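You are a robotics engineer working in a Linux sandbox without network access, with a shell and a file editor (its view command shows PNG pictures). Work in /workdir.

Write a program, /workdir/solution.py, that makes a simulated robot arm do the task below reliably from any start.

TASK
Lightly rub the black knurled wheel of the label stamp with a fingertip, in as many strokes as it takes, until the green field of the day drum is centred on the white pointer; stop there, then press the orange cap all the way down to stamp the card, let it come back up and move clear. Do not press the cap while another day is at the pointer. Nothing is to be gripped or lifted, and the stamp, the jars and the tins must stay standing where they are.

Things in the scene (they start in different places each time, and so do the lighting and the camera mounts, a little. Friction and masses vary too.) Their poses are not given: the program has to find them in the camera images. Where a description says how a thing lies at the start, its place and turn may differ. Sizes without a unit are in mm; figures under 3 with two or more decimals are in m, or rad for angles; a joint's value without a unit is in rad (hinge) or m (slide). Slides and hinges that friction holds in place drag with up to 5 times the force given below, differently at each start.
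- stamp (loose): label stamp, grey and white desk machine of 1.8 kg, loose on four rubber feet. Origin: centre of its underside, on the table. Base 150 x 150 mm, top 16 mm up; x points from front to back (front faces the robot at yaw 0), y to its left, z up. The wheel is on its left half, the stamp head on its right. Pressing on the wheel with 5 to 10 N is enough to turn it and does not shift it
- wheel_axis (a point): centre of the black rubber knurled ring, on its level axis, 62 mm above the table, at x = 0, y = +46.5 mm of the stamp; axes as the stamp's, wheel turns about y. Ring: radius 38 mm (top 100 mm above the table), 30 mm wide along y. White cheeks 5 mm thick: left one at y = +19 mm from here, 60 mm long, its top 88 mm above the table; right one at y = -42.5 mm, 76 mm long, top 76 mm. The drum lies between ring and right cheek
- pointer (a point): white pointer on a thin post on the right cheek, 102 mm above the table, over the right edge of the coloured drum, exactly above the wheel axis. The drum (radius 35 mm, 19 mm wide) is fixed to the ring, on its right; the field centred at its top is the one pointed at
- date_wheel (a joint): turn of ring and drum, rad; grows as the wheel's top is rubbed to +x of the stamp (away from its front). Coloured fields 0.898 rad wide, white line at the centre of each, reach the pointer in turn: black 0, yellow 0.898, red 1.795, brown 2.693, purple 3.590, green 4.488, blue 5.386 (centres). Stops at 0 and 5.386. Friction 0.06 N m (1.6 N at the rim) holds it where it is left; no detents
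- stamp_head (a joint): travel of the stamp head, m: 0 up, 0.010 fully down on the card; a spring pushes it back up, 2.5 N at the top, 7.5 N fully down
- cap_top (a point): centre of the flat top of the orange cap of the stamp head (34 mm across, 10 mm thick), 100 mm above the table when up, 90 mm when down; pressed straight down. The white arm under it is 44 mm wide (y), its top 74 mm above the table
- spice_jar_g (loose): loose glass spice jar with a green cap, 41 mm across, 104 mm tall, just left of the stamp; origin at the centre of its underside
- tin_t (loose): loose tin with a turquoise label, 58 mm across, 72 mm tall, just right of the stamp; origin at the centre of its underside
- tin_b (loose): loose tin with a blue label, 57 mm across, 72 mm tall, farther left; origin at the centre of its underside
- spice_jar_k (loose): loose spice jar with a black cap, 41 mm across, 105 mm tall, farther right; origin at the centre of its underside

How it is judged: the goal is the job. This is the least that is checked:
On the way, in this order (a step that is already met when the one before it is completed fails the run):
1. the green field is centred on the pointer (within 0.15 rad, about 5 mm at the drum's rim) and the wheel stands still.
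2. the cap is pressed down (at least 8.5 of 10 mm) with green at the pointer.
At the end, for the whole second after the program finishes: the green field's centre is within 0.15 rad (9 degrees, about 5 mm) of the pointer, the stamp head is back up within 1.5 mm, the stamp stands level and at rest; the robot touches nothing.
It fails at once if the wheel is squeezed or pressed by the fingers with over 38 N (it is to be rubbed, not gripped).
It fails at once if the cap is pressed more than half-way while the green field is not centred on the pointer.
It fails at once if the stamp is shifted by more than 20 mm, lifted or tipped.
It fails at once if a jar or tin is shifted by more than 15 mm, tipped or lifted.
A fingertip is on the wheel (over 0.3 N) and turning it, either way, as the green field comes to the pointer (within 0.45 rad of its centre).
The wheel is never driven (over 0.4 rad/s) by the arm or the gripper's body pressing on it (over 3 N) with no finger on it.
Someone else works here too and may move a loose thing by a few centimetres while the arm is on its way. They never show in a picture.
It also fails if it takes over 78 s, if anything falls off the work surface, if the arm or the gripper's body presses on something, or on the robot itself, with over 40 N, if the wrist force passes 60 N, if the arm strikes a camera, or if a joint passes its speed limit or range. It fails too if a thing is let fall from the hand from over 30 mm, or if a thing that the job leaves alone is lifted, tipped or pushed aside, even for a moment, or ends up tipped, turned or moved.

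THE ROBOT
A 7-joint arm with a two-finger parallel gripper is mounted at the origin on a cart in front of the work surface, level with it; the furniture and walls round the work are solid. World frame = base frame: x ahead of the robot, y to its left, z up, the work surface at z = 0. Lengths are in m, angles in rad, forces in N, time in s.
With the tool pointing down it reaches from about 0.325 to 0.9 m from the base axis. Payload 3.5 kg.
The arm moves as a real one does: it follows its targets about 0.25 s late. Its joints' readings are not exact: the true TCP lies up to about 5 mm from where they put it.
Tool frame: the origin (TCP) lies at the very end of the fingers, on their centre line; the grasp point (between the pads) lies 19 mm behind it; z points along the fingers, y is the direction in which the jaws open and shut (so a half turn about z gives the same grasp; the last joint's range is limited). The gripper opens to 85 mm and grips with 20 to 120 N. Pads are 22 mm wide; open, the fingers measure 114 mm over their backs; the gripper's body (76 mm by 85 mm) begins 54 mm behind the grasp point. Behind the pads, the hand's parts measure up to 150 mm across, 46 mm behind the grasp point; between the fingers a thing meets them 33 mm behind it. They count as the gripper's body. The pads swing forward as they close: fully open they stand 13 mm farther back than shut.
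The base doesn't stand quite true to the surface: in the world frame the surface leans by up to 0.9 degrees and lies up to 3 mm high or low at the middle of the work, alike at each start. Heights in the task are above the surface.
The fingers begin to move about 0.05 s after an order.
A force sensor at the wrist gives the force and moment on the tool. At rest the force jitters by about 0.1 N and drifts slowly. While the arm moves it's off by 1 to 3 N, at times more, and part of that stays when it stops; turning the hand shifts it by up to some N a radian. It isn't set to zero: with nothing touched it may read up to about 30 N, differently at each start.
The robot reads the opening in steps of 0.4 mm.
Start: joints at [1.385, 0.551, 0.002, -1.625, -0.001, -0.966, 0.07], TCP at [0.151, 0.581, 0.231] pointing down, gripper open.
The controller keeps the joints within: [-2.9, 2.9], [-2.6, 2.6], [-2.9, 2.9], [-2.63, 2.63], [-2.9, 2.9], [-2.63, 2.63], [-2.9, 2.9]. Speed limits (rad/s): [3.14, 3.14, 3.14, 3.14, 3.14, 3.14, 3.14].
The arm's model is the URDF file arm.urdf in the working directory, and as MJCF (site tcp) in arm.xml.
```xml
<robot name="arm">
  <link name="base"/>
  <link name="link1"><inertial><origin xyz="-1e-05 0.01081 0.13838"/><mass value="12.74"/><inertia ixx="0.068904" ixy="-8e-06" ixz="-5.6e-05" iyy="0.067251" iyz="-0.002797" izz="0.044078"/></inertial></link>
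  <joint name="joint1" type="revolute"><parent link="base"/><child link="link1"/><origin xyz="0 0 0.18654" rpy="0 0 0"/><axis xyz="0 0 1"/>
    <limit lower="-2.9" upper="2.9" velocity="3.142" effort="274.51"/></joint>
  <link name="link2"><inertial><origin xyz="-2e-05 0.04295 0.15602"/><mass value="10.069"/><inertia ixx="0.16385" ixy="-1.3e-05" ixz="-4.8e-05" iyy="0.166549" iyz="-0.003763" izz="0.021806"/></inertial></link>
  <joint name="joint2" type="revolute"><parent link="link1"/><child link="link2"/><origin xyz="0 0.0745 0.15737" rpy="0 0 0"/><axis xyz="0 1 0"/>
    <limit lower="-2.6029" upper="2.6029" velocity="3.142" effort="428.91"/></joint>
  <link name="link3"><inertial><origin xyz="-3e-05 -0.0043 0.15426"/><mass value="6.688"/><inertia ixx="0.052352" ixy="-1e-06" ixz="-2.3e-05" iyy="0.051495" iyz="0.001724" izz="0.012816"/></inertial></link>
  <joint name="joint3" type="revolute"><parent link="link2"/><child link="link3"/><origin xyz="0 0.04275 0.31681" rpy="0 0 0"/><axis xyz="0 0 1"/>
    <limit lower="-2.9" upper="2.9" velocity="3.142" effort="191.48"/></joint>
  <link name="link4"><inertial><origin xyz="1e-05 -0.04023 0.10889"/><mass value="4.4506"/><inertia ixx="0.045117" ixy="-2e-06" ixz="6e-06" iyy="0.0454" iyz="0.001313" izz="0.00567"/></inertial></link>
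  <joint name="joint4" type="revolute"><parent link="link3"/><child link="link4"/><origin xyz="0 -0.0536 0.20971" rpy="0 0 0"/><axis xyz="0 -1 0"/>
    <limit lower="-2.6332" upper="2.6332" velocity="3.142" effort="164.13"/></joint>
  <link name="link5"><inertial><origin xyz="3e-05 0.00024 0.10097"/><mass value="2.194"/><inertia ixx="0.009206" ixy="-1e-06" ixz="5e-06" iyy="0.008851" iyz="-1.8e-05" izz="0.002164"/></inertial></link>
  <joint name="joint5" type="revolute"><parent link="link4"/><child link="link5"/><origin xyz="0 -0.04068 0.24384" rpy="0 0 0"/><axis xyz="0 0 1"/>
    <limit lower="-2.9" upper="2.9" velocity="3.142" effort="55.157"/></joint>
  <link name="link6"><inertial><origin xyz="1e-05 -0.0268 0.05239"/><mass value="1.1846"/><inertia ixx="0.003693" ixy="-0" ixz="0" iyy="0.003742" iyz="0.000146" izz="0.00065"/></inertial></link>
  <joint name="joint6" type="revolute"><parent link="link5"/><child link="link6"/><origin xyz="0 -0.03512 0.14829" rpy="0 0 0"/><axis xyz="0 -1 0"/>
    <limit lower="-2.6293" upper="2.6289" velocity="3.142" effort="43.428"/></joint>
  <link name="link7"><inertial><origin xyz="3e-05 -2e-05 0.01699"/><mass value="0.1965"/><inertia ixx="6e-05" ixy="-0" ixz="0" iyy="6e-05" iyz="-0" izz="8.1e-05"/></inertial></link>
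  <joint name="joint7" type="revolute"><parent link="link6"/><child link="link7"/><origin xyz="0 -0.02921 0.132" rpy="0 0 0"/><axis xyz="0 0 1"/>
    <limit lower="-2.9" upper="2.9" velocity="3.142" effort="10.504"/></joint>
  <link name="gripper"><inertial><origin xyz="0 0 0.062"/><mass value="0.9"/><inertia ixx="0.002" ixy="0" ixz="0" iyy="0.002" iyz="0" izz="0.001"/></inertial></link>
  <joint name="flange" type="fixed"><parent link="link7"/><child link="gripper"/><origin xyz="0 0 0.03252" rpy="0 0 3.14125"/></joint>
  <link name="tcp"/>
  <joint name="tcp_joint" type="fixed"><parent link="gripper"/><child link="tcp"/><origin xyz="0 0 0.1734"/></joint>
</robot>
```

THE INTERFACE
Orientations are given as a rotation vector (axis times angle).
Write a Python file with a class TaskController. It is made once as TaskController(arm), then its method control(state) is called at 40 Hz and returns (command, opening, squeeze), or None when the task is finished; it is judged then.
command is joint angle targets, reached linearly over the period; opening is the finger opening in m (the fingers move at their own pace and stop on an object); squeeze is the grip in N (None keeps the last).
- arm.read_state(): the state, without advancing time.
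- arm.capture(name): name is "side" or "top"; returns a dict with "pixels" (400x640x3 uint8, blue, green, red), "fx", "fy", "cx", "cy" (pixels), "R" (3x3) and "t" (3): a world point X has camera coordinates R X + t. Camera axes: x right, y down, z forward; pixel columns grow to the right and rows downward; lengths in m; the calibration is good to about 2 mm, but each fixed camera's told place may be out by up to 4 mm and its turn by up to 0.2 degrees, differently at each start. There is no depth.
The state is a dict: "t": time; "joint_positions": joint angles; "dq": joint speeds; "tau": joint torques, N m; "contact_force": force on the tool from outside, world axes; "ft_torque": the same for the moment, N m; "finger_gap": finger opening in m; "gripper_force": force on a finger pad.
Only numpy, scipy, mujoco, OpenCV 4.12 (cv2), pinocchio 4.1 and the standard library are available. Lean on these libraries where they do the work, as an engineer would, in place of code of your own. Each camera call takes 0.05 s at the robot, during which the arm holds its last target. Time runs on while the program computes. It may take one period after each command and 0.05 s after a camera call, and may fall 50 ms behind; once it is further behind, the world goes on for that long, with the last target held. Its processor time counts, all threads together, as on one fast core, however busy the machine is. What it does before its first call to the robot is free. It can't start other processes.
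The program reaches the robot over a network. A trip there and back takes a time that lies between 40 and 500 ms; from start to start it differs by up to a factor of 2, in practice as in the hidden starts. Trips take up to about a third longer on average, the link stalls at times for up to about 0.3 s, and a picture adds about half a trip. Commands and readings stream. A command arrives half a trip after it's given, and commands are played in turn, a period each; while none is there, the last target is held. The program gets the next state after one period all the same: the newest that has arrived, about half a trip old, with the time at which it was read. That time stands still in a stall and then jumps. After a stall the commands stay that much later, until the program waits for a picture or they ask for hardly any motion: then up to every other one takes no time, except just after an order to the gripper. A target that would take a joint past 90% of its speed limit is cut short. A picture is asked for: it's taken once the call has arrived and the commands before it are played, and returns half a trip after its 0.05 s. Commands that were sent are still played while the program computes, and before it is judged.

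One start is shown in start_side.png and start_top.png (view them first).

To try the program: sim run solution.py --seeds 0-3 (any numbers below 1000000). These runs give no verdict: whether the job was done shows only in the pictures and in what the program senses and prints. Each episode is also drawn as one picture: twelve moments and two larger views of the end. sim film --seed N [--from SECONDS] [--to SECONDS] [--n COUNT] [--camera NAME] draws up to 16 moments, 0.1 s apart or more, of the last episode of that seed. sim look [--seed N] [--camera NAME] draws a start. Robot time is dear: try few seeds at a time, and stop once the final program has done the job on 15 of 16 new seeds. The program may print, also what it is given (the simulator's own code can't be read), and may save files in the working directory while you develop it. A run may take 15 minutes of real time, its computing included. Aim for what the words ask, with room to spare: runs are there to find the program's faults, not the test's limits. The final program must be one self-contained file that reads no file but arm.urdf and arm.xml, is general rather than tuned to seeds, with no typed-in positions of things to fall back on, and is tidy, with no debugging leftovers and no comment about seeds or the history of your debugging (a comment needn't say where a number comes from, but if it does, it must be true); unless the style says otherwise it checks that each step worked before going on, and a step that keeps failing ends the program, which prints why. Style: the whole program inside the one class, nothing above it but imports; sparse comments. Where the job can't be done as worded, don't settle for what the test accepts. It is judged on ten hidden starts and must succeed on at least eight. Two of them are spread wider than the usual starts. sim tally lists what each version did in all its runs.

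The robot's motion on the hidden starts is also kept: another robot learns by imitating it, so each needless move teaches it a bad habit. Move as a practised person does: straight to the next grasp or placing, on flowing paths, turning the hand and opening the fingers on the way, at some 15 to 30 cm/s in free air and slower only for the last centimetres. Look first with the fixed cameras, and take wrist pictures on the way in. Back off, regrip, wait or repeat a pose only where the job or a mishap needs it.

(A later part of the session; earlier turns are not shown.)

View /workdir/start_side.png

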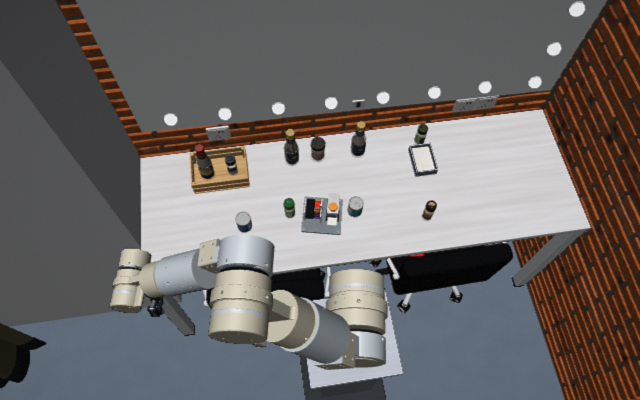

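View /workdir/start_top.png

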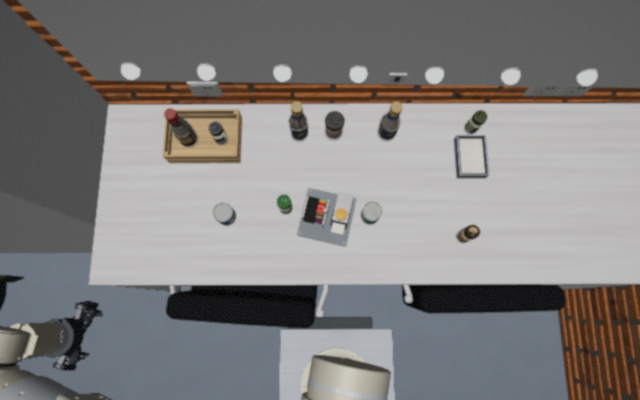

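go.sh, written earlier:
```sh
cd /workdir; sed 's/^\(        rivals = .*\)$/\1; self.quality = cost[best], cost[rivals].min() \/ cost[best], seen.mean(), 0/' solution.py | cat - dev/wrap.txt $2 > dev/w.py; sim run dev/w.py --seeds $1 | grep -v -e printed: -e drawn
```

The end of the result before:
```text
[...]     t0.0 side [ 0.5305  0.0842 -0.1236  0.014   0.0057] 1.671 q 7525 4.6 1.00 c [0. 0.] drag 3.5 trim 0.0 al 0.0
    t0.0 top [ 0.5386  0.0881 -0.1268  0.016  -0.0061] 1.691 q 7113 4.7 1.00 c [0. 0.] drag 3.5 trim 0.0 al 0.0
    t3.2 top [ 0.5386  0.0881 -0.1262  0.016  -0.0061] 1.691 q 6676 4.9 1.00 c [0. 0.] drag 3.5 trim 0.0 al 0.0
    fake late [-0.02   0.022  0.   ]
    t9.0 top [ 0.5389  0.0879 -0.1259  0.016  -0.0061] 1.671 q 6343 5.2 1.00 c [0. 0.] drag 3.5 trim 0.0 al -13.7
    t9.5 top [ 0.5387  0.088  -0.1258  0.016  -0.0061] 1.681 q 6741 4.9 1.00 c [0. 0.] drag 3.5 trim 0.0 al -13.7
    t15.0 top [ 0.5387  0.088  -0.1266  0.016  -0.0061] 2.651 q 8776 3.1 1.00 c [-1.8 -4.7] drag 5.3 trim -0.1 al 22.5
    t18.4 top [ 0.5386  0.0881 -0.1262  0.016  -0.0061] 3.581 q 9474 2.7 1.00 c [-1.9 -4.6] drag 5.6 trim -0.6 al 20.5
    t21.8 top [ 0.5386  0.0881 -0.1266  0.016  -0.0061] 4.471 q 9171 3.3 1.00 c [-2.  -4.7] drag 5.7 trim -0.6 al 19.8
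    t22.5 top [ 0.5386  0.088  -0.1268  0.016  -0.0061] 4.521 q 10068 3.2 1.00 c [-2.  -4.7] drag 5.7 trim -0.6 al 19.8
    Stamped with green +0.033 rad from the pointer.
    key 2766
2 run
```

```bash
cd /workdir; python - <<'E'
import sys;sys.path.insert(0,'dev');from ed import *
rep("""        self.centre = self.AXIS[::2].copy()
        self.centre_cov = np.diag([0.0035, 0.006]) ** 2
        self.last_felt = np.zeros(3)
        self.rim_known = self.touching = False
        self.pressure, self.drag = 8.5, 3.5
        self.pitch = self.trim = self.along = 0.0
""","""        self.proven_centre = self.AXIS[::2]
        self._doubt_rim()
        self.touching = False
        self.pressure, self.drag = 8.5, 3.5
        self.pitch = self.along = 0.0
""")
between("    def _doubt_rim","    def _pressing_target",'''    def _doubt_rim(self):
        """Forgets what was felt since the last stroke that turned the wheel as planned."""
        self.centre = self.proven_centre.copy()
        self.centre_cov = np.diag([0.0035, 0.006]) ** 2
        self.last_felt, self.trim, self.rim_known = np.zeros(3), 0.0, False

''')
rep("""            self.turn_per_metre *= 0.5 + 0.5 * share
""","""            self.turn_per_metre *= 0.5 + 0.5 * share
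        if abs(covered) > 0.02 and share > 0.5:
            self.proven_centre = self.centre.copy()
""")
rep("""        first = self._on_rim(self._sense()[0])[0]
        self.along, self.angle_seen = first, False
""","""        self.along, self.angle_seen = self._on_rim(self._sense()[0])[0], False
""")
rep("left, speed, settled, lost = abs(travel), 0.0, 0.0, 0.0","covered = speed = settled = lost = 0.0")
rep("if abs(travel) - left > 0.012 or","if covered > 0.012 or")
rep("left = max(0.0, min(left, self._stroke_to(way) + self.STROKE_SPARE - way * self.along))","left = max(0.0, min(abs(travel) - covered, self._stroke_to(way) + self.STROKE_SPARE - way * self.along))")
rep("""            left -= step
            settled += self.DT * (left == 0)
""","""            covered += step
            settled += self.DT * (left < 1e-4)
""")
rep("return self.along - first","return way * covered")
rep("CREEP = 0.015","CREEP = 0.025")
between("        for u in np.cumsum(pace)","    def _hold",'''        progress = np.r_[0, np.cumsum(pace)] / pace.sum()
        clock, rate = 0.0, 1.0
        while clock < len(pace):
            clock += rate
            u = np.interp(clock, np.arange(len(progress)), progress)
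            tip = np.array([np.interp(u * length[-1], length, x) for x in path.T])
            before = self.q
            yield self._command(tip, Rotation.from_rotvec(u * turn).as_matrix() @ first)
            rate = np.clip(rate * self.JOINT_SPEED * self.DT / (np.abs(self.q - before).max() + 1e-9), 0.05, 1)

''')
rep("    TIME_LIMIT = 70.0\n","    TIME_LIMIT = 72.0\n    JOINT_SPEED = 1.0\n")
rep("np.abs(q - self.q).max() > 2.5 * self.DT","np.abs(q - self.q).max() > 2.7 * self.DT")
rep('"""Follows a path with eased ends, arriving with the speed `flow`."""','"""Follows a path with eased ends, arriving with the speed `flow` and slowing for fast joints."""')
save()
E
OMP_NUM_THREADS=1 python dev/kin3.py | sed -n '1,3p;24,30p'; sh dev/go.sh 73 dev/fakeA.txt;  sh dev/go.sh 20 dev/fakeB.txt; cat solution.py
```

```text
[ 0.4   -0.2    0.68   0.3    0.24   0.334  0.018  0.675  0.824  0.6    0.824  0.055  1.119  0.443  4.     5.     0.938]
[ 0.4   -0.1    0.68   0.3    0.252  0.333  0.019  0.95   0.853  0.675  0.824  0.091  1.091  0.458  4.     5.     0.937]
[ 0.5   -0.2    0.68   0.3    0.146  0.24   0.013  0.975  0.853  0.675  0.824  0.228  1.033  0.522  4.     5.     0.312]
[[54.     0.456  0.029  0.487  0.02   0.206  0.29   0.039  1.     0.794  0.525  0.824  0.246  1.13   0.388]
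 [42.     0.438 -0.094  0.104  0.     0.21   0.292  0.038  1.     0.794  1.     0.853  0.273  1.075  0.439]
 [69.     0.479  0.018  0.499  0.04   0.182  0.266  0.037  1.     0.794  0.6    0.824  0.296  1.072  0.411]] 

seed 73: ran (20.48 s, 0.23 s of it while the program computed)
  peaks (forces smoothed over 0.04 s; joint_speed as a share of its limit): {'wrist_N': 17.56, 'joint_speed': 0.32}
    t0.0 side [ 0.4917 -0.062   0.6822  0.0145 -0.0043] 2.635 q 8276 3.2 1.00 c [0. 0.] drag 3.5 trim 0.0 al 0.0
    t0.0 top [ 0.4943 -0.071   0.6765  0.016   0.0037] 2.613 q 7651 3.3 1.00 c [0. 0.] drag 3.5 trim 0.0 al 0.0
    fake early [ 0.02 -0.04  0.12]
    t4.1 top [ 0.4939 -0.0707  0.6773  0.016   0.0037] None q 0 0.0 0.00 c [0. 0.] drag 3.5 trim 0.0 al 0.0
    t5.2 top [ 0.494  -0.0709  0.6776  0.016   0.0037] 2.603 q 17852 1.6 0.85 c [0. 0.] drag 3.5 trim 0.0 al 0.0
    t10.1 top [ 0.4941 -0.0709  0.6774  0.016   0.0037] 3.483 q 10933 2.2 1.00 c [ 1.3 -2.3] drag 5.5 trim -0.7 al 19.7
    t13.6 top [ 0.4941 -0.0709  0.6763  0.016   0.0037] 4.423 q 8942 3.2 1.00 c [ 1.2 -2.2] drag 5.4 trim -0.7 al 23.5
    t14.3 top [ 0.4941 -0.0709  0.6773  0.016   0.0037] 4.443 q 8465 3.3 1.00 c [ 1.2 -2.2] drag 5.4 trim -0.8 al 23.4
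    t15.0 top [ 0.4942 -0.071   0.6772  0.016   0.0037] 4.443 q 7981 3.4 0.95 c [ 1.2 -2.2] drag 5.4 trim -0.8 al 23.4
    Stamped with green -0.045 rad from the pointer.
    key 2204
1 run
seed 20: ran (12.12 s)
  peaks (forces smoothed over 0.04 s; joint_speed as a share of its limit): {'wrist_N': 29.8, 'joint_speed': 0.17}
    t0.0 side [ 0.5625  0.0166  0.0497  0.0075 -0.0146] 1.783 q 8880 3.1 1.00 c [0. 0.] drag 3.5 trim 0.0 al 0.0
    t0.0 top [ 0.5564  0.0156  0.0454  0.016  -0.012 ] 1.748 q 10853 2.2 1.00 c [0. 0.] drag 3.5 trim 0.0 al 0.0
    t3.5 top [ 0.5564  0.0156  0.045   0.016  -0.012 ] 1.748 q 11886 2.1 1.00 c [0. 0.] drag 3.5 trim 0.0 al 0.0
    fake late [-0.02   0.022  0.   ]
    Stopped: the hand met too much force.
    key 4552
1 run
import os

import cv2
import mujoco
import numpy as np
from scipy.interpolate import BPoly
from scipy.ndimage import gaussian_filter1d, map_coordinates, maximum_filter
from scipy.spatial.transform import Rotation


class TaskController:
    """Rubs the day wheel round to green with the shut fingertips, then presses the cap.

    The hand leans to the stamp's left, which keeps the drum in the cameras' view.
    Contact is planned in the stamp's frame, for the fingertips' lowest edge (the "tip").
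    """

    DT = 0.025
    TIME_LIMIT = 72.0
    JOINT_SPEED = 1.0

    AXIS = np.array([0.0, 0.0465, 0.062])
    CAP = np.array([0.0, -0.040, 0.100])
    RING, DRUM, CAP_TRAVEL = 0.038, 0.035, 0.010
    FIELD, GREEN = 2 * np.pi / 7, 4.488
    AIM, ACCEPT = 0.06, 0.075
    CREEP = 0.025  # the wheel runs on by this much as the tip settles and lifts
    TABLE_LEAN = 0.016

    PAD_HALF_WIDTH, TIP_HALF_FLAT = 0.011, 0.003
    WRIST_TO_TIP, WRIST_REACH = 0.338, (0.41, 0.61)
    ELBOW = -0.15  # joint 3, which holds the elbow to the left of the cameras' view
    JOINT_STIFFNESS = np.array([2500.0, 4000.0, 2000.0, 1300.0, 500.0, 450.0, 100.0])
    CONTACT_GIVE = 7e-5  # m/N that the joint readings do not show
    TOUCH_FORCE, BOTTOM_FORCE, JAM_FORCE, FORCE_LIMIT = 1.5, 10.5, 13.0, 30.0

    # A stroke's span along the rim. It lies mostly past the top, where pressing offsets the drag.
    STROKE_FROM, STROKE_TO, STROKE_SPARE = -0.019, 0.030, 0.003
    LANE, HOVER = 0.0475, 0.122

    # Rough colours (BGR): table, base side, base top, dark parts, card, white side, white top,
    # cap, ring, drum; then the drum's seven fields and their white line.
    PART_COLOURS = np.array([[185, 185, 188], [75, 75, 72], [123, 119, 112], [58, 58, 58], [185, 185, 187],
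                             [85, 85, 85], [185, 188, 187], [65, 125, 200], [30, 30, 30], [60, 70, 120]], float)
    FIELD_COLOURS = np.array([[30, 30, 30], [60, 190, 205], [42, 45, 185], [41, 55, 91], [118, 46, 90],
                              [62, 140, 50], [168, 62, 31], [185, 182, 189]], float)
    BLUR = {"top": 0.7, "side": 0.45}
    TRUST = {"top": 0.6, "side": 0.4}

    class Failure(Exception):
        pass

    def __init__(self, arm):
        cv2.setNumThreads(1)
        self.arm = arm
        folder = "." if os.path.exists("arm.xml") else "/workdir"
        self.model = mujoco.MjModel.from_xml_path(os.path.join(folder, "arm.xml"))
        self.data = mujoco.MjData(self.model)
        self._build_stamp_model()
        self._build_drum_model()

        self.views, self.view_error, self.top_camera = {}, {}, None
        self.pose = self.origin = self.axes = self.angle = None
        self.angle_seen = False
        self.proven_centre = self.AXIS[::2]
        self._doubt_rim()
        self.touching = False
        self.pressure, self.drag = 8.5, 3.5
        self.pitch = self.along = 0.0
        self.turn_per_metre = 1.06 / self.RING

        self.state = arm.read_state()
        self.fresh, self.stopped = True, False
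        self.bias = np.array(self.state["contact_force"])
        self.q = np.array(self.state["joint_positions"])
        self.target, self.hand = self._kinematics(self.q)
        self.steps = self._run()

    def control(self, state):
        self.fresh = state["t"] > self.state["t"]
        self.state = state
        try:
            self._watch()
            q = next(self.steps, None)
        except self.Failure as why:
            print(f"Stopped: {why}.")
            self.steps = iter(()) if self.stopped or self.pose is None else self._withdraw()
            self.stopped, q = True, self.q
        return None if q is None else (q, 0.0, 40.0)

    def _watch(self):
        """Guards force and time, and zeroes the force reading while the tip is in free air."""
        if self.stopped or self.pose is None:
            return
        tip, force = self._sense()
        if np.linalg.norm(force) > self.FORCE_LIMIT:
            raise self.Failure("the hand met too much force")
        if self.state["t"] > self.TIME_LIMIT:
            raise self.Failure("time ran out")
        if not self.touching and self._on_rim(tip)[1] > (0.003 if self.rim_known else 0.007):
            self.bias += 0.15 * force

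    # ------------------------------------------------------------------ the job

    def _run(self):
        self._survey()
        yield from self._approach()
        yield from self._set_day()
        yield from self._stamp()
        yield from self._withdraw()
        print(f"Stamped with green {self.angle - self.GREEN:+.3f} rad from the pointer.")

    def _withdraw(self):
        yield from self._glide([self.target + [0, 0, 0.08]], 0.17)
        yield from self._hold(0.3)

    def _approach(self):
        for _ in range(5):
            hand = self._choose_hand()
            start, _ = self._plan_stroke()
            hover = self._world([self._rim(start)[0][0], self.HOVER])
            way = hover - self.target
            rise = np.array([0, 0, min(0.06, 0.3 * np.linalg.norm(way))])
            yield from self._glide([self.target + 0.35 * way + rise, hover - 0.08 * way + rise, hover], 0.27, hand)
            if not (yield from self._look()):
                return
        raise self.Failure("the stamp does not stay in one place")

    def _set_day(self):
        """Strokes and looks until green is seen at the pointer with the tip off the wheel."""
        poor_strokes = 0
        for _ in range(16):
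            before, covered = self.angle, None
            if not self.touching and abs(self.GREEN - before) <= self.ACCEPT:
                return
            if abs(self.GREEN - before) > self.AIM:
                covered = yield from self._stroke()
            if not (covered and self.touching):
                yield from self._lift()
            if (yield from self._look()):
                if self.touching:
                    yield from self._lift()
                yield from self._approach()
            elif covered is not None and not self._followed(self.angle - before, covered):
                poor_strokes += 1
                self.pressure = min(self.pressure + 1.5, 14.0)
                if poor_strokes > 4:
                    raise self.Failure("the wheel does not follow the fingertip")
        raise self.Failure("green does not settle at the pointer")

    def _stroke(self):
        """Rubs towards green, from where the tip rests if there is room; returns the distance covered."""
        travel = self._travel_left()
        way = np.sign(travel)
        room = self._stroke_to(way) + self.STROKE_SPARE - abs(travel)
        if not (self.touching and self.STROKE_FROM < way * self.along < room):
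            start, travel = self._plan_stroke()
            yield from self._swing_to(start)
            yield from self._touch()
        return (yield from self._rub(travel)) if self.touching else 0.0

    def _stroke_to(self, way):
        """A hand pitched against the stroke ends it early, before the finger's back meets the rim."""
        return self.STROKE_TO + self.RING * min(way * self.pitch, 0)

    def _travel_left(self):
        error = self.GREEN - self.angle
        return (error - np.sign(error) * self.CREEP) / self.turn_per_metre

    def _plan_stroke(self):
        """Start and travel along the rim of the next of the equal strokes still needed."""
        left = self._travel_left()
        span = self._stroke_to(np.sign(left)) - self.STROKE_FROM
        travel = left / max(1, np.ceil(abs(left) / span))
        return travel * self.STROKE_FROM / span, travel

    def _followed(self, turned, covered):
        """Whether a stroke turned the wheel about as planned; long ones refine the plan for the next."""
        if abs(covered) < 0.006:
            return covered != 0
        share = turned / covered / self.turn_per_metre
        if abs(covered) > 0.02 and 0.85 < share < 1.15:
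            self.turn_per_metre *= 0.5 + 0.5 * share
        if abs(covered) > 0.02 and share > 0.5:
            self.proven_centre = self.centre.copy()
        return share > 0.75

    def _stamp(self):
        up = np.array([0, 0, 1.0])
        for _ in range(3):
            offset = self.centre - self.AXIS[::2]
            top = self.origin + self.axes @ (self.CAP + [offset[0], 0, offset[1]])
            yield from self._glide([self.target + 0.015 * up, top + 0.03 * up, top + 0.025 * up, top + 0.007 * up],
                                   0.17, flow=0.02)
            if (yield from self._press(top)):
                return
            yield from self._glide([top + 0.03 * up], 0.1)
            yield from self._approach()
            yield from self._set_day()
        raise self.Failure("the cap does not go all the way down")

    def _press(self, top):
        """Pushes down until the head's stop is felt; true if that is one full travel below the top."""
        height, push = self.target[2] - top[2], 0.0
        for _ in range(int(5 / self.DT)):
            tip, force = self._sense()
            reached = tip[2] - top[2]
            if force[2] > self.BOTTOM_FORCE:
                yield from self._hold(0.1)
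                return abs(reached + self.CAP_TRAVEL) < 0.004
            if reached < -self.CAP_TRAVEL - 0.006:
                break
            height = max(height - 0.02 * self.DT, min(0.002 - self.CAP_TRAVEL, reached))
            if height < 0:
                push = min(push + (24 if push < 10 else 5) * self.DT, 20)
            yield self._command(top + [0, 0, height] - self._give([0, 0, push]))
        return False

    # ------------------------------------------------------------------ fingertip on the wheel

    def _rim(self, along):
        """Tip position (x, z) and outward normal at a distance along the rim from its top."""
        flat = np.clip(along - self.RING * self.pitch, -self.TIP_HALF_FLAT, self.TIP_HALF_FLAT)
        turn = (along - flat) / self.RING
        normal = np.array([np.sin(turn), np.cos(turn)])
        return self.centre + flat * self._tip_edge() + self.RING * normal, normal

    def _on_rim(self, point):
        """Distance along the rim, clearance and normal for a tip position in the world."""
        spoke = ((point - self.origin) @ self.axes)[::2] - self.centre
        flat = np.clip(spoke @ self._tip_edge(), -self.TIP_HALF_FLAT, self.TIP_HALF_FLAT)
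        spoke -= flat * self._tip_edge()
        radius = np.linalg.norm(spoke)
        return flat + self.RING * np.arctan2(*spoke), radius - self.RING, spoke / radius

    def _tip_edge(self):
        return np.array([np.cos(self.pitch), -np.sin(self.pitch)])

    def _world(self, xz):
        return self.origin + self.axes @ [xz[0], self.LANE, xz[1]]

    def _feel(self):
        """Refines the wheel's centre from the contact; returns the normal and tangential force."""
        tip, force = self._sense()
        _, gap, normal = self._on_rim(tip)
        tangent = np.array([normal[1], -normal[0]])
        force = (force @ self.axes)[::2]
        if force @ normal > self.TOUCH_FORCE and np.linalg.norm(tip - self.last_felt) > 0.0006:
            self.last_felt = tip
            self.centre_cov += np.eye(2) * 3e-5 ** 2
            noise = np.interp(force @ normal, [2, 6], [0.001, 0.0003])
            gain = self.centre_cov @ normal / (normal @ self.centre_cov @ normal + noise ** 2)
            self.centre += gain * gap
            self.along -= tangent @ gain * gap
            self.centre_cov -= np.outer(gain, normal @ self.centre_cov)
        return force @ normal, force @ tangent

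    def _doubt_rim(self):
        """Forgets what was felt since the last stroke that turned the wheel as planned."""
        self.centre = self.proven_centre.copy()
        self.centre_cov = np.diag([0.0035, 0.006]) ** 2
        self.last_felt, self.trim, self.rim_known = np.zeros(3), 0.0, False

    def _pressing_target(self, drag):
        point, normal = self._rim(self.along)
        force = self.pressure * normal - drag * np.array([normal[1], -normal[0]])
        return self._world(point - self.trim * normal) - self._give(self.axes[:, ::2] @ force)

    def _swing_to(self, along):
        """Carries the tip over the wheel to just off the rim."""
        point, normal = self._rim(along)
        if self.touching:
            start, depth, _ = self._on_rim(self.target)
            # An oval in share of the way and clearance: the tip lands heading into the next stroke.
            oval = np.array([[0, depth], [0, 0.014], [0.6, 0.011], [1.2, 0.013], [1, 0.001]])
            path = []
< truncated lines 307-448 >
... self.JOINT_SPEED * self.DT / (np.abs(self.q - before).max() + 1e-9), 0.05, 1)

    def _hold(self, seconds):
        for _ in range(round(seconds / self.DT)):
            yield self.q

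    def _sense(self):
        """Measured tip position, corrected for the give of the contact, and the force on it."""
        force = self.state["contact_force"] - self.bias
        return self._kinematics(self.state["joint_positions"])[0] + self.CONTACT_GIVE * force, force

    # ------------------------------------------------------------------ seeing

    def _survey(self):
        """Finds the stamp in both cameras and averages out their errors."""
        for _ in range(3):
            angles = {}
            for name in ("side", "top"):
                camera = self.arm.capture(name)
                view, angle = self._observe(name, camera)
                if view is not None:
                    self.views[name], angles[name] = view, angle
            self.top_camera = -camera["R"].T @ camera["t"]
            if len(angles) == 2 and np.linalg.norm(self.views["top"][:2] - self.views["side"][:2]) > 0.025:
                del angles["side"]
            if angles.get("top") is not None:
                pose = np.average([self.views[n][:3] for n in angles], 0, [self.TRUST[n] for n in angles])
                self.view_error = {n: self.views[n][:3] - pose for n in angles}
                self._place(pose)
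                self.angle, self.angle_seen = angles["top"], True
                return
            self.views = {}
        raise self.Failure("the cameras do not show the stamp")

    def _place(self, pose):
        self.pose = pose
        self.origin = np.array([pose[0], pose[1], 0.0])
        self.axes = Rotation.from_euler("z", pose[2]).as_matrix()

    def _look(self):
        """Reads the drum and checks the stamp's place; true if the tip has to be brought to it anew."""
        for attempt in range(3):
            for name in sorted(self.view_error, reverse=True):
                view, angle = self._observe(name, self.arm.capture(name))
                if view is None:
                    continue
                pose = view[:3] - self.view_error[name]
                moved = np.linalg.norm((pose - self.pose) * [1, 1, 0.07]) > 0.004
                if angle is not None:
                    self.angle, self.angle_seen = angle, True
                if moved:
                    self._place(pose)
                    self._doubt_rim()
                if moved or self.angle_seen:
                    self.views[name] = view
                    return moved or attempt > 0
            self.touching = False
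            yield from self._glide([self.target + [0, 0, 0.03], self.target + self.axes @ [0, 0.06, 0.04]], 0.15)
            yield from self._hold(0.3)
        raise self.Failure("the drum cannot be read")

    def _observe(self, name, camera):
        """The stamp's pose in one camera and the wheel's angle; None for what cannot be made out."""
        hidden = self._arm_mask(camera, self.view_error.get(name, np.zeros(3)))
        known = self.views.get(name)
        view = self._search(camera, hidden)
        if view is None:
            return None, None
        if known is None:
            view, _ = self._refine(camera, view, hidden, self.BLUR[name], 5)
            view[3:] = view[3:].clip(-self.TABLE_LEAN, self.TABLE_LEAN)
        elif np.linalg.norm((view - known)[:3] * [1, 1, 0.03]) < 0.006:
            view = known
        else:
            view[3:] = known[3:]
        view, colours = self._refine(camera, view, hidden, self.BLUR[name], 3)
        if colours is None or self._likeness(camera, hidden, view[None])[0] < 0.75:
            return None, None
        return view, self._read_drum(camera, view, hidden, colours)

    @staticmethod
    def _pixels(camera, points):
        p = points @ camera["R"].T + camera["t"]
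        return p[..., :2] / p[..., 2:] * [camera["fx"], camera["fy"]] + [camera["cx"], camera["cy"]]

    def _project(self, camera, view, points):
        """Pixels of stamp points; a view is x, y, yaw and the table's lean in x and y."""
        x, y, yaw, lean_x, lean_y = np.moveaxis(view, -1, 0)[..., None]
        a, b, z = points.T
        c, s = np.cos(yaw), np.sin(yaw)
        world = np.broadcast_arrays(x + c * a - s * b + lean_x * z, y + s * a + c * b + lean_y * z, z)
        return self._pixels(camera, np.stack(world, -1))

    def _arm_mask(self, camera, error):
        mask = np.zeros(camera["pixels"].shape[:2], np.uint8)
        _, hand = self._kinematics(self.q)
        shift = np.r_[error[:2], 0]
        corners = np.array([[1, 1, 1], [1, -1, 1], [-1, 1, 1], [-1, -1, 1]])
        sections = [[0.015, 0.014, 0.003], [0.018, 0.022, -0.03], [0.024, 0.066, -0.065], [0.04, 0.066, -0.09],
                    [0.044, 0.05, -0.17]]
        for pair in zip(sections, sections[1:]):
            points = np.vstack([corners * s for s in pair]) @ hand.T + self.data.site_xpos[0] + shift
            cv2.fillConvexPoly(mask, cv2.convexHull(self._pixels(camera, points).round().astype(np.int32)), 1)
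        joints = self.data.xpos[2:] + shift
        for near, far, radius in zip(joints, joints[1:], (0.09, 0.085, 0.075, 0.06, 0.055, 0.045)):
            ends = self._pixels(camera, np.array([near, far])).round().astype(int)
            depth = (np.array([near, far]) @ camera["R"][2] + camera["t"][2]).min()
            cv2.line(mask, tuple(ends[0].tolist()), tuple(ends[1].tolist()), 1, int(2 * radius * camera["fx"] / depth))
        return mask

    def _likeness(self, camera, hidden, views):
        """Correlation of the picture with the stamp's colours at its marks, for each view."""
        u, v = np.moveaxis(self._project(camera, views, self.marks).round().astype(int), -1, 0)
        u, v = u.clip(0, hidden.shape[1] - 1), v.clip(0, hidden.shape[0] - 1)
        weight = 1.001 - hidden[v, u, None]
        pair = []
        for colours in (camera["pixels"][v, u], self.mark_colours[None]):
            colours = weight * (colours - (weight * colours).sum(1, keepdims=True) / weight.sum(1, keepdims=True))
            pair.append(colours / (np.sqrt((colours ** 2).sum((1, 2), keepdims=True)) + 1e-6))
        return (pair[0] * pair[1]).sum((1, 2)) * (weight.mean((1, 2)) > 0.4)

    def _search(self, camera, hidden):
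        """Tries every yaw about each orange spot within reach that could be the cap."""
        blue, green, red = cv2.split(cv2.GaussianBlur(camera["pixels"], (0, 0), 3).astype(np.float32))
        orange = np.minimum(red - blue, 3 * (green - blue))
        v, u = np.nonzero((orange == maximum_filter(orange, 7)) & (orange > 35))
        eye = -camera["R"].T @ camera["t"]
        rays = np.column_stack([(u - camera["cx"]) / camera["fx"], (v - camera["cy"]) / camera["fy"],
                                np.ones(len(u))]) @ camera["R"]
        spots = (eye + rays * (self.CAP[2] - eye[2]) / rays[:, 2:])[:, :2]
        near = (np.linalg.norm(spots, axis=1) < 0.9) & (spots[:, 0] > 0.25)
        spots = spots[near][np.argsort(-orange[v, u][near])[:12]]
        if not len(spots):
            return None
        yaws = np.linspace(-np.pi, np.pi, 90, endpoint=False)
        views = np.zeros((len(spots), len(yaws), 5))
        views[..., :2] = spots[:, None] - Rotation.from_euler("z", yaws[:, None]).apply(self.CAP)[:, :2]
        views[..., 2] = yaws
        views = views.reshape(-1, 5)
        scores = self._likeness(camera, hidden, views)
        return views[scores.argmax()] if scores.max() > 0.6 else None

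    def _build_stamp_model(self):
        def box(side, top, x, y, z):
            corners = np.array([[a, b, c] for c in z for a in x for b in y]) / 1000
            return [(side, corners), (top, corners[4:])]

        def roller(colour, radius, y):
            return [(colour, np.array([[radius * c, b / 1000, self.AXIS[2] + radius * s] for c, s in circle for b in y]))]

        circle = [(np.cos(a), np.sin(a)) for a in np.linspace(0, 2 * np.pi, 24, endpoint=False)]
        # Sizes as they appear when drawn; the head's were measured in camera pictures.
        cap = np.array([self.CAP + [0.0157 * c, 0.0157 * s, z] for c, s in circle for z in (-0.01, 0)])
        head = (box(1, 2, (-74.2, 74.2), (-74.2, 74.2), (7, 16)) + box(3, 3, (-24, 24), (-65, -15), (16, 22))
                + box(4, 4, (-41, 10), (-58, -22), (19, 20)) + box(3, 3, (-15, 15), (-57.5, -22.5), (34, 55))
                + box(5, 5, (43, 65), (-61.5, -18.5), (16, 74)) + box(5, 6, (-17, 65), (-61.5, -18.5), (54, 74))
                + [(7, cap)])
        wheel = [box(5, 6, (-38, 38), (2, 6), (16, 76)), roller(9, self.DRUM, (9, 31)),
                 roller(8, self.RING - 0.001, (32, 60.3)), box(5, 6, (-30, 30), (63.5, 67.5), (16, 88))]
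        # Convex parts in drawing order, as seen from the left and from the right.
        self.parts = {True: sum(wheel, head), False: sum(wheel[::-1], head)}

        marks = ([(x, y, 0, 0) for x in (-86, 86) for y in (-55, 0, 55)] + [(x, -86, 0, 0) for x in (-55, 0)]
                 + [(-64, y, 16, 2) for y in (-62, -40, -20, 0, 20, 40, 62)] + [(-50, y, 16, 2) for y in (-5, 20, 45)]
                 + [(x, y, 100 - x * x / 72, 8) for x in (-24, 0, 24) for y in (38, 54)]
                 + [(x, y, 74, 6) for x in (35, 55) for y in (-52, -28)] + [(-34, y, 20, 4) for y in (-48, -32)]
                 + [(x, -40 + y, 100, 7) for x, y in ((9, 0), (-9, 0), (0, 9), (0, -9))])
        self.marks = np.array(marks)[:, :3] / 1000
        self.mark_colours = self.PART_COLOURS[[m[3] for m in marks]]

    def _render(self, camera, view, corner, shape, from_left, blur):
        """Share of each pixel of a window that each part colour covers."""
        fine, count = 4, len(self.PART_COLOURS)
        labels = np.zeros((shape[0] * fine, shape[1] * fine), np.uint8)
        colours, shapes = zip(*self.parts[from_left])
        pixels = ((self._project(camera, view, np.vstack(shapes)) - corner + 0.5) * fine - 0.5) * 16
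        outlines = np.split(pixels.round().astype(np.int32), np.cumsum([len(s) for s in shapes]))
        for colour, outline in zip(colours, outlines):
            cv2.fillConvexPoly(labels, cv2.convexHull(outline), colour, shift=4)
        cover = [cv2.resize(cv2.compare(labels, k, cv2.CMP_EQ), shape[::-1], interpolation=cv2.INTER_AREA)
                 for k in range(count)]
        return cv2.GaussianBlur(cv2.merge(cover).astype(np.float32) / 255, (5, 5), blur).reshape(-1, count)

    def _refine(self, camera, view, hidden, blur, free):
        """Robust Gauss-Newton fit of the drawn stamp to the picture, over the first `free` parameters."""
        bounds = np.array([[x, y, z] for x in (-0.084, 0.084) for y in (-0.084, 0.084) for z in (0, 0.06)])
        outline = self._project(camera, view, bounds).astype(int)
        low, high = np.maximum(outline.min(0), 0), outline.max(0) + 1
        window = np.s_[low[1]:high[1], low[0]:high[0]]
        shape = hidden[window].shape
        if min(shape) < 20:
            return view, None
        picture = camera["pixels"][window].reshape(-1, 3).astype(np.float32)
        eye = -camera["R"].T @ camera["t"]
        from_left = bool((eye[:2] - view[:2]) @ [-np.sin(view[2]), np.cos(view[2])] > 0.03)
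        steps = np.diag([0.001, 0.001, 0.015, 0.015, 0.015])[:free]
        ridge = 0.3 * np.eye(len(self.PART_COLOURS))

        def draw(v):
            return self._render(camera, v, low, shape, from_left, blur)

        view, robust, slopes = view.copy(), 1.0, None
        for i in range(14):
            cover = draw(view)
            seen = (1 - hidden[window].ravel()) * (cover[:, 9] < 0.1)
            weighted = cover.T * (seen * robust * np.where(cover[:, 0] > 0.999, 0.05, 1))
            colours = np.linalg.solve(weighted @ cover + ridge, weighted @ picture + ridge @ self.PART_COLOURS)
            residual = picture - cover @ colours
            robust = 1 / (1 + (residual ** 2).sum(1) / 40 ** 2)
            if i % 3 == 0:
                slopes = np.stack([((draw(view + s) - draw(view - s)) @ colours).ravel() / 2 for s in steps])
            weighted = slopes * np.repeat(seen * robust, 3)
            move = np.linalg.solve(weighted @ slopes.T + 10 * np.eye(free), weighted @ residual.ravel())
            view += 1.3 * move @ steps
            if np.abs(move).max() < 0.06:
                break
        return view, colours

    def _build_drum_model(self):
        """Blurred share of each field along the drum's visible side, for every turn of it."""
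        self.drum_sight = np.arcsin(np.linspace(-0.9, 0.9, 64))
        self.drum_turns = np.arange(0, 2 * np.pi, 0.01)
        place = (self.drum_turns[:, None] - np.arcsin(np.linspace(-0.9, 0.9, 64 * 5 - 4))) / self.FIELD
        field = np.where(np.abs(place - place.round()) < 0.035, 7, place.round().astype(int) % 7)
        self.drum_basis = gaussian_filter1d(np.eye(8)[field], 10, axis=1, mode="nearest")[:, ::5].copy()

    def _read_drum(self, camera, view, hidden, colours):
        """The wheel's angle that best explains the colours along the drum."""
        eye = -camera["R"].T @ camera["t"] - [view[0], view[1], self.AXIS[2]]
        facing = np.arctan2(eye[:2] @ [np.cos(view[2]), np.sin(view[2])], eye[2])
        around = facing + self.drum_sight
        points = np.array([[self.DRUM * np.sin(a), y, self.AXIS[2] + self.DRUM * np.cos(a)]
                           for a in around for y in (0.0145, 0.017, 0.0195, 0.022, 0.0245)])
        where = self._project(camera, view, points).T[::-1]
        clear = (map_coordinates(hidden, where, order=0) == 0).reshape(len(around), -1)
        samples = np.stack([map_coordinates(camera["pixels"][..., k], where, float, 1) for k in range(3)], -1)
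        samples = (samples.reshape(len(around), -1, 3) * clear[..., None]).sum(1) / clear.sum(1).clip(1)[:, None]
        seen = clear.sum(1).clip(0, 2) / 2
        if seen.mean() < 0.6:
            return None

        # Undo the exposure, using the black ring and the white arm.
        black, white = self.PART_COLOURS[[8, 6]]
        samples = (samples - colours[8]) / (colours[6] - colours[8]) * (white - black)
        expected = self.FIELD_COLOURS - black
        basis = self.drum_basis * (0.45 + 0.55 * np.cos(around))[:, None]
        weight, ridge = seen, 0.6
        for _ in range(2):
            weighted = basis.transpose(0, 2, 1) * weight
            fitted = np.linalg.solve(weighted @ basis + ridge * np.eye(8), weighted @ samples + ridge * expected)
            misfit = ((samples - basis @ fitted) ** 2).sum(2)
            cost = misfit @ weight + ridge * ((fitted - expected) ** 2).sum((1, 2))
            best = cost.argmin()
            weight = seen / (1 + misfit[best] / 40 ** 2)
        rivals = np.cos(self.drum_turns - self.drum_turns[best]) < np.cos(0.3)
        if cost[rivals].min() < 1.3 * cost[best]:
            return None
        return (self.drum_turns[best] + facing + self.FIELD / 2) % (2 * np.pi) - self.FIELD / 2
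```

```bash
cd /workdir; python dev/show.py 4552
```

View /workdir/dev/p.png

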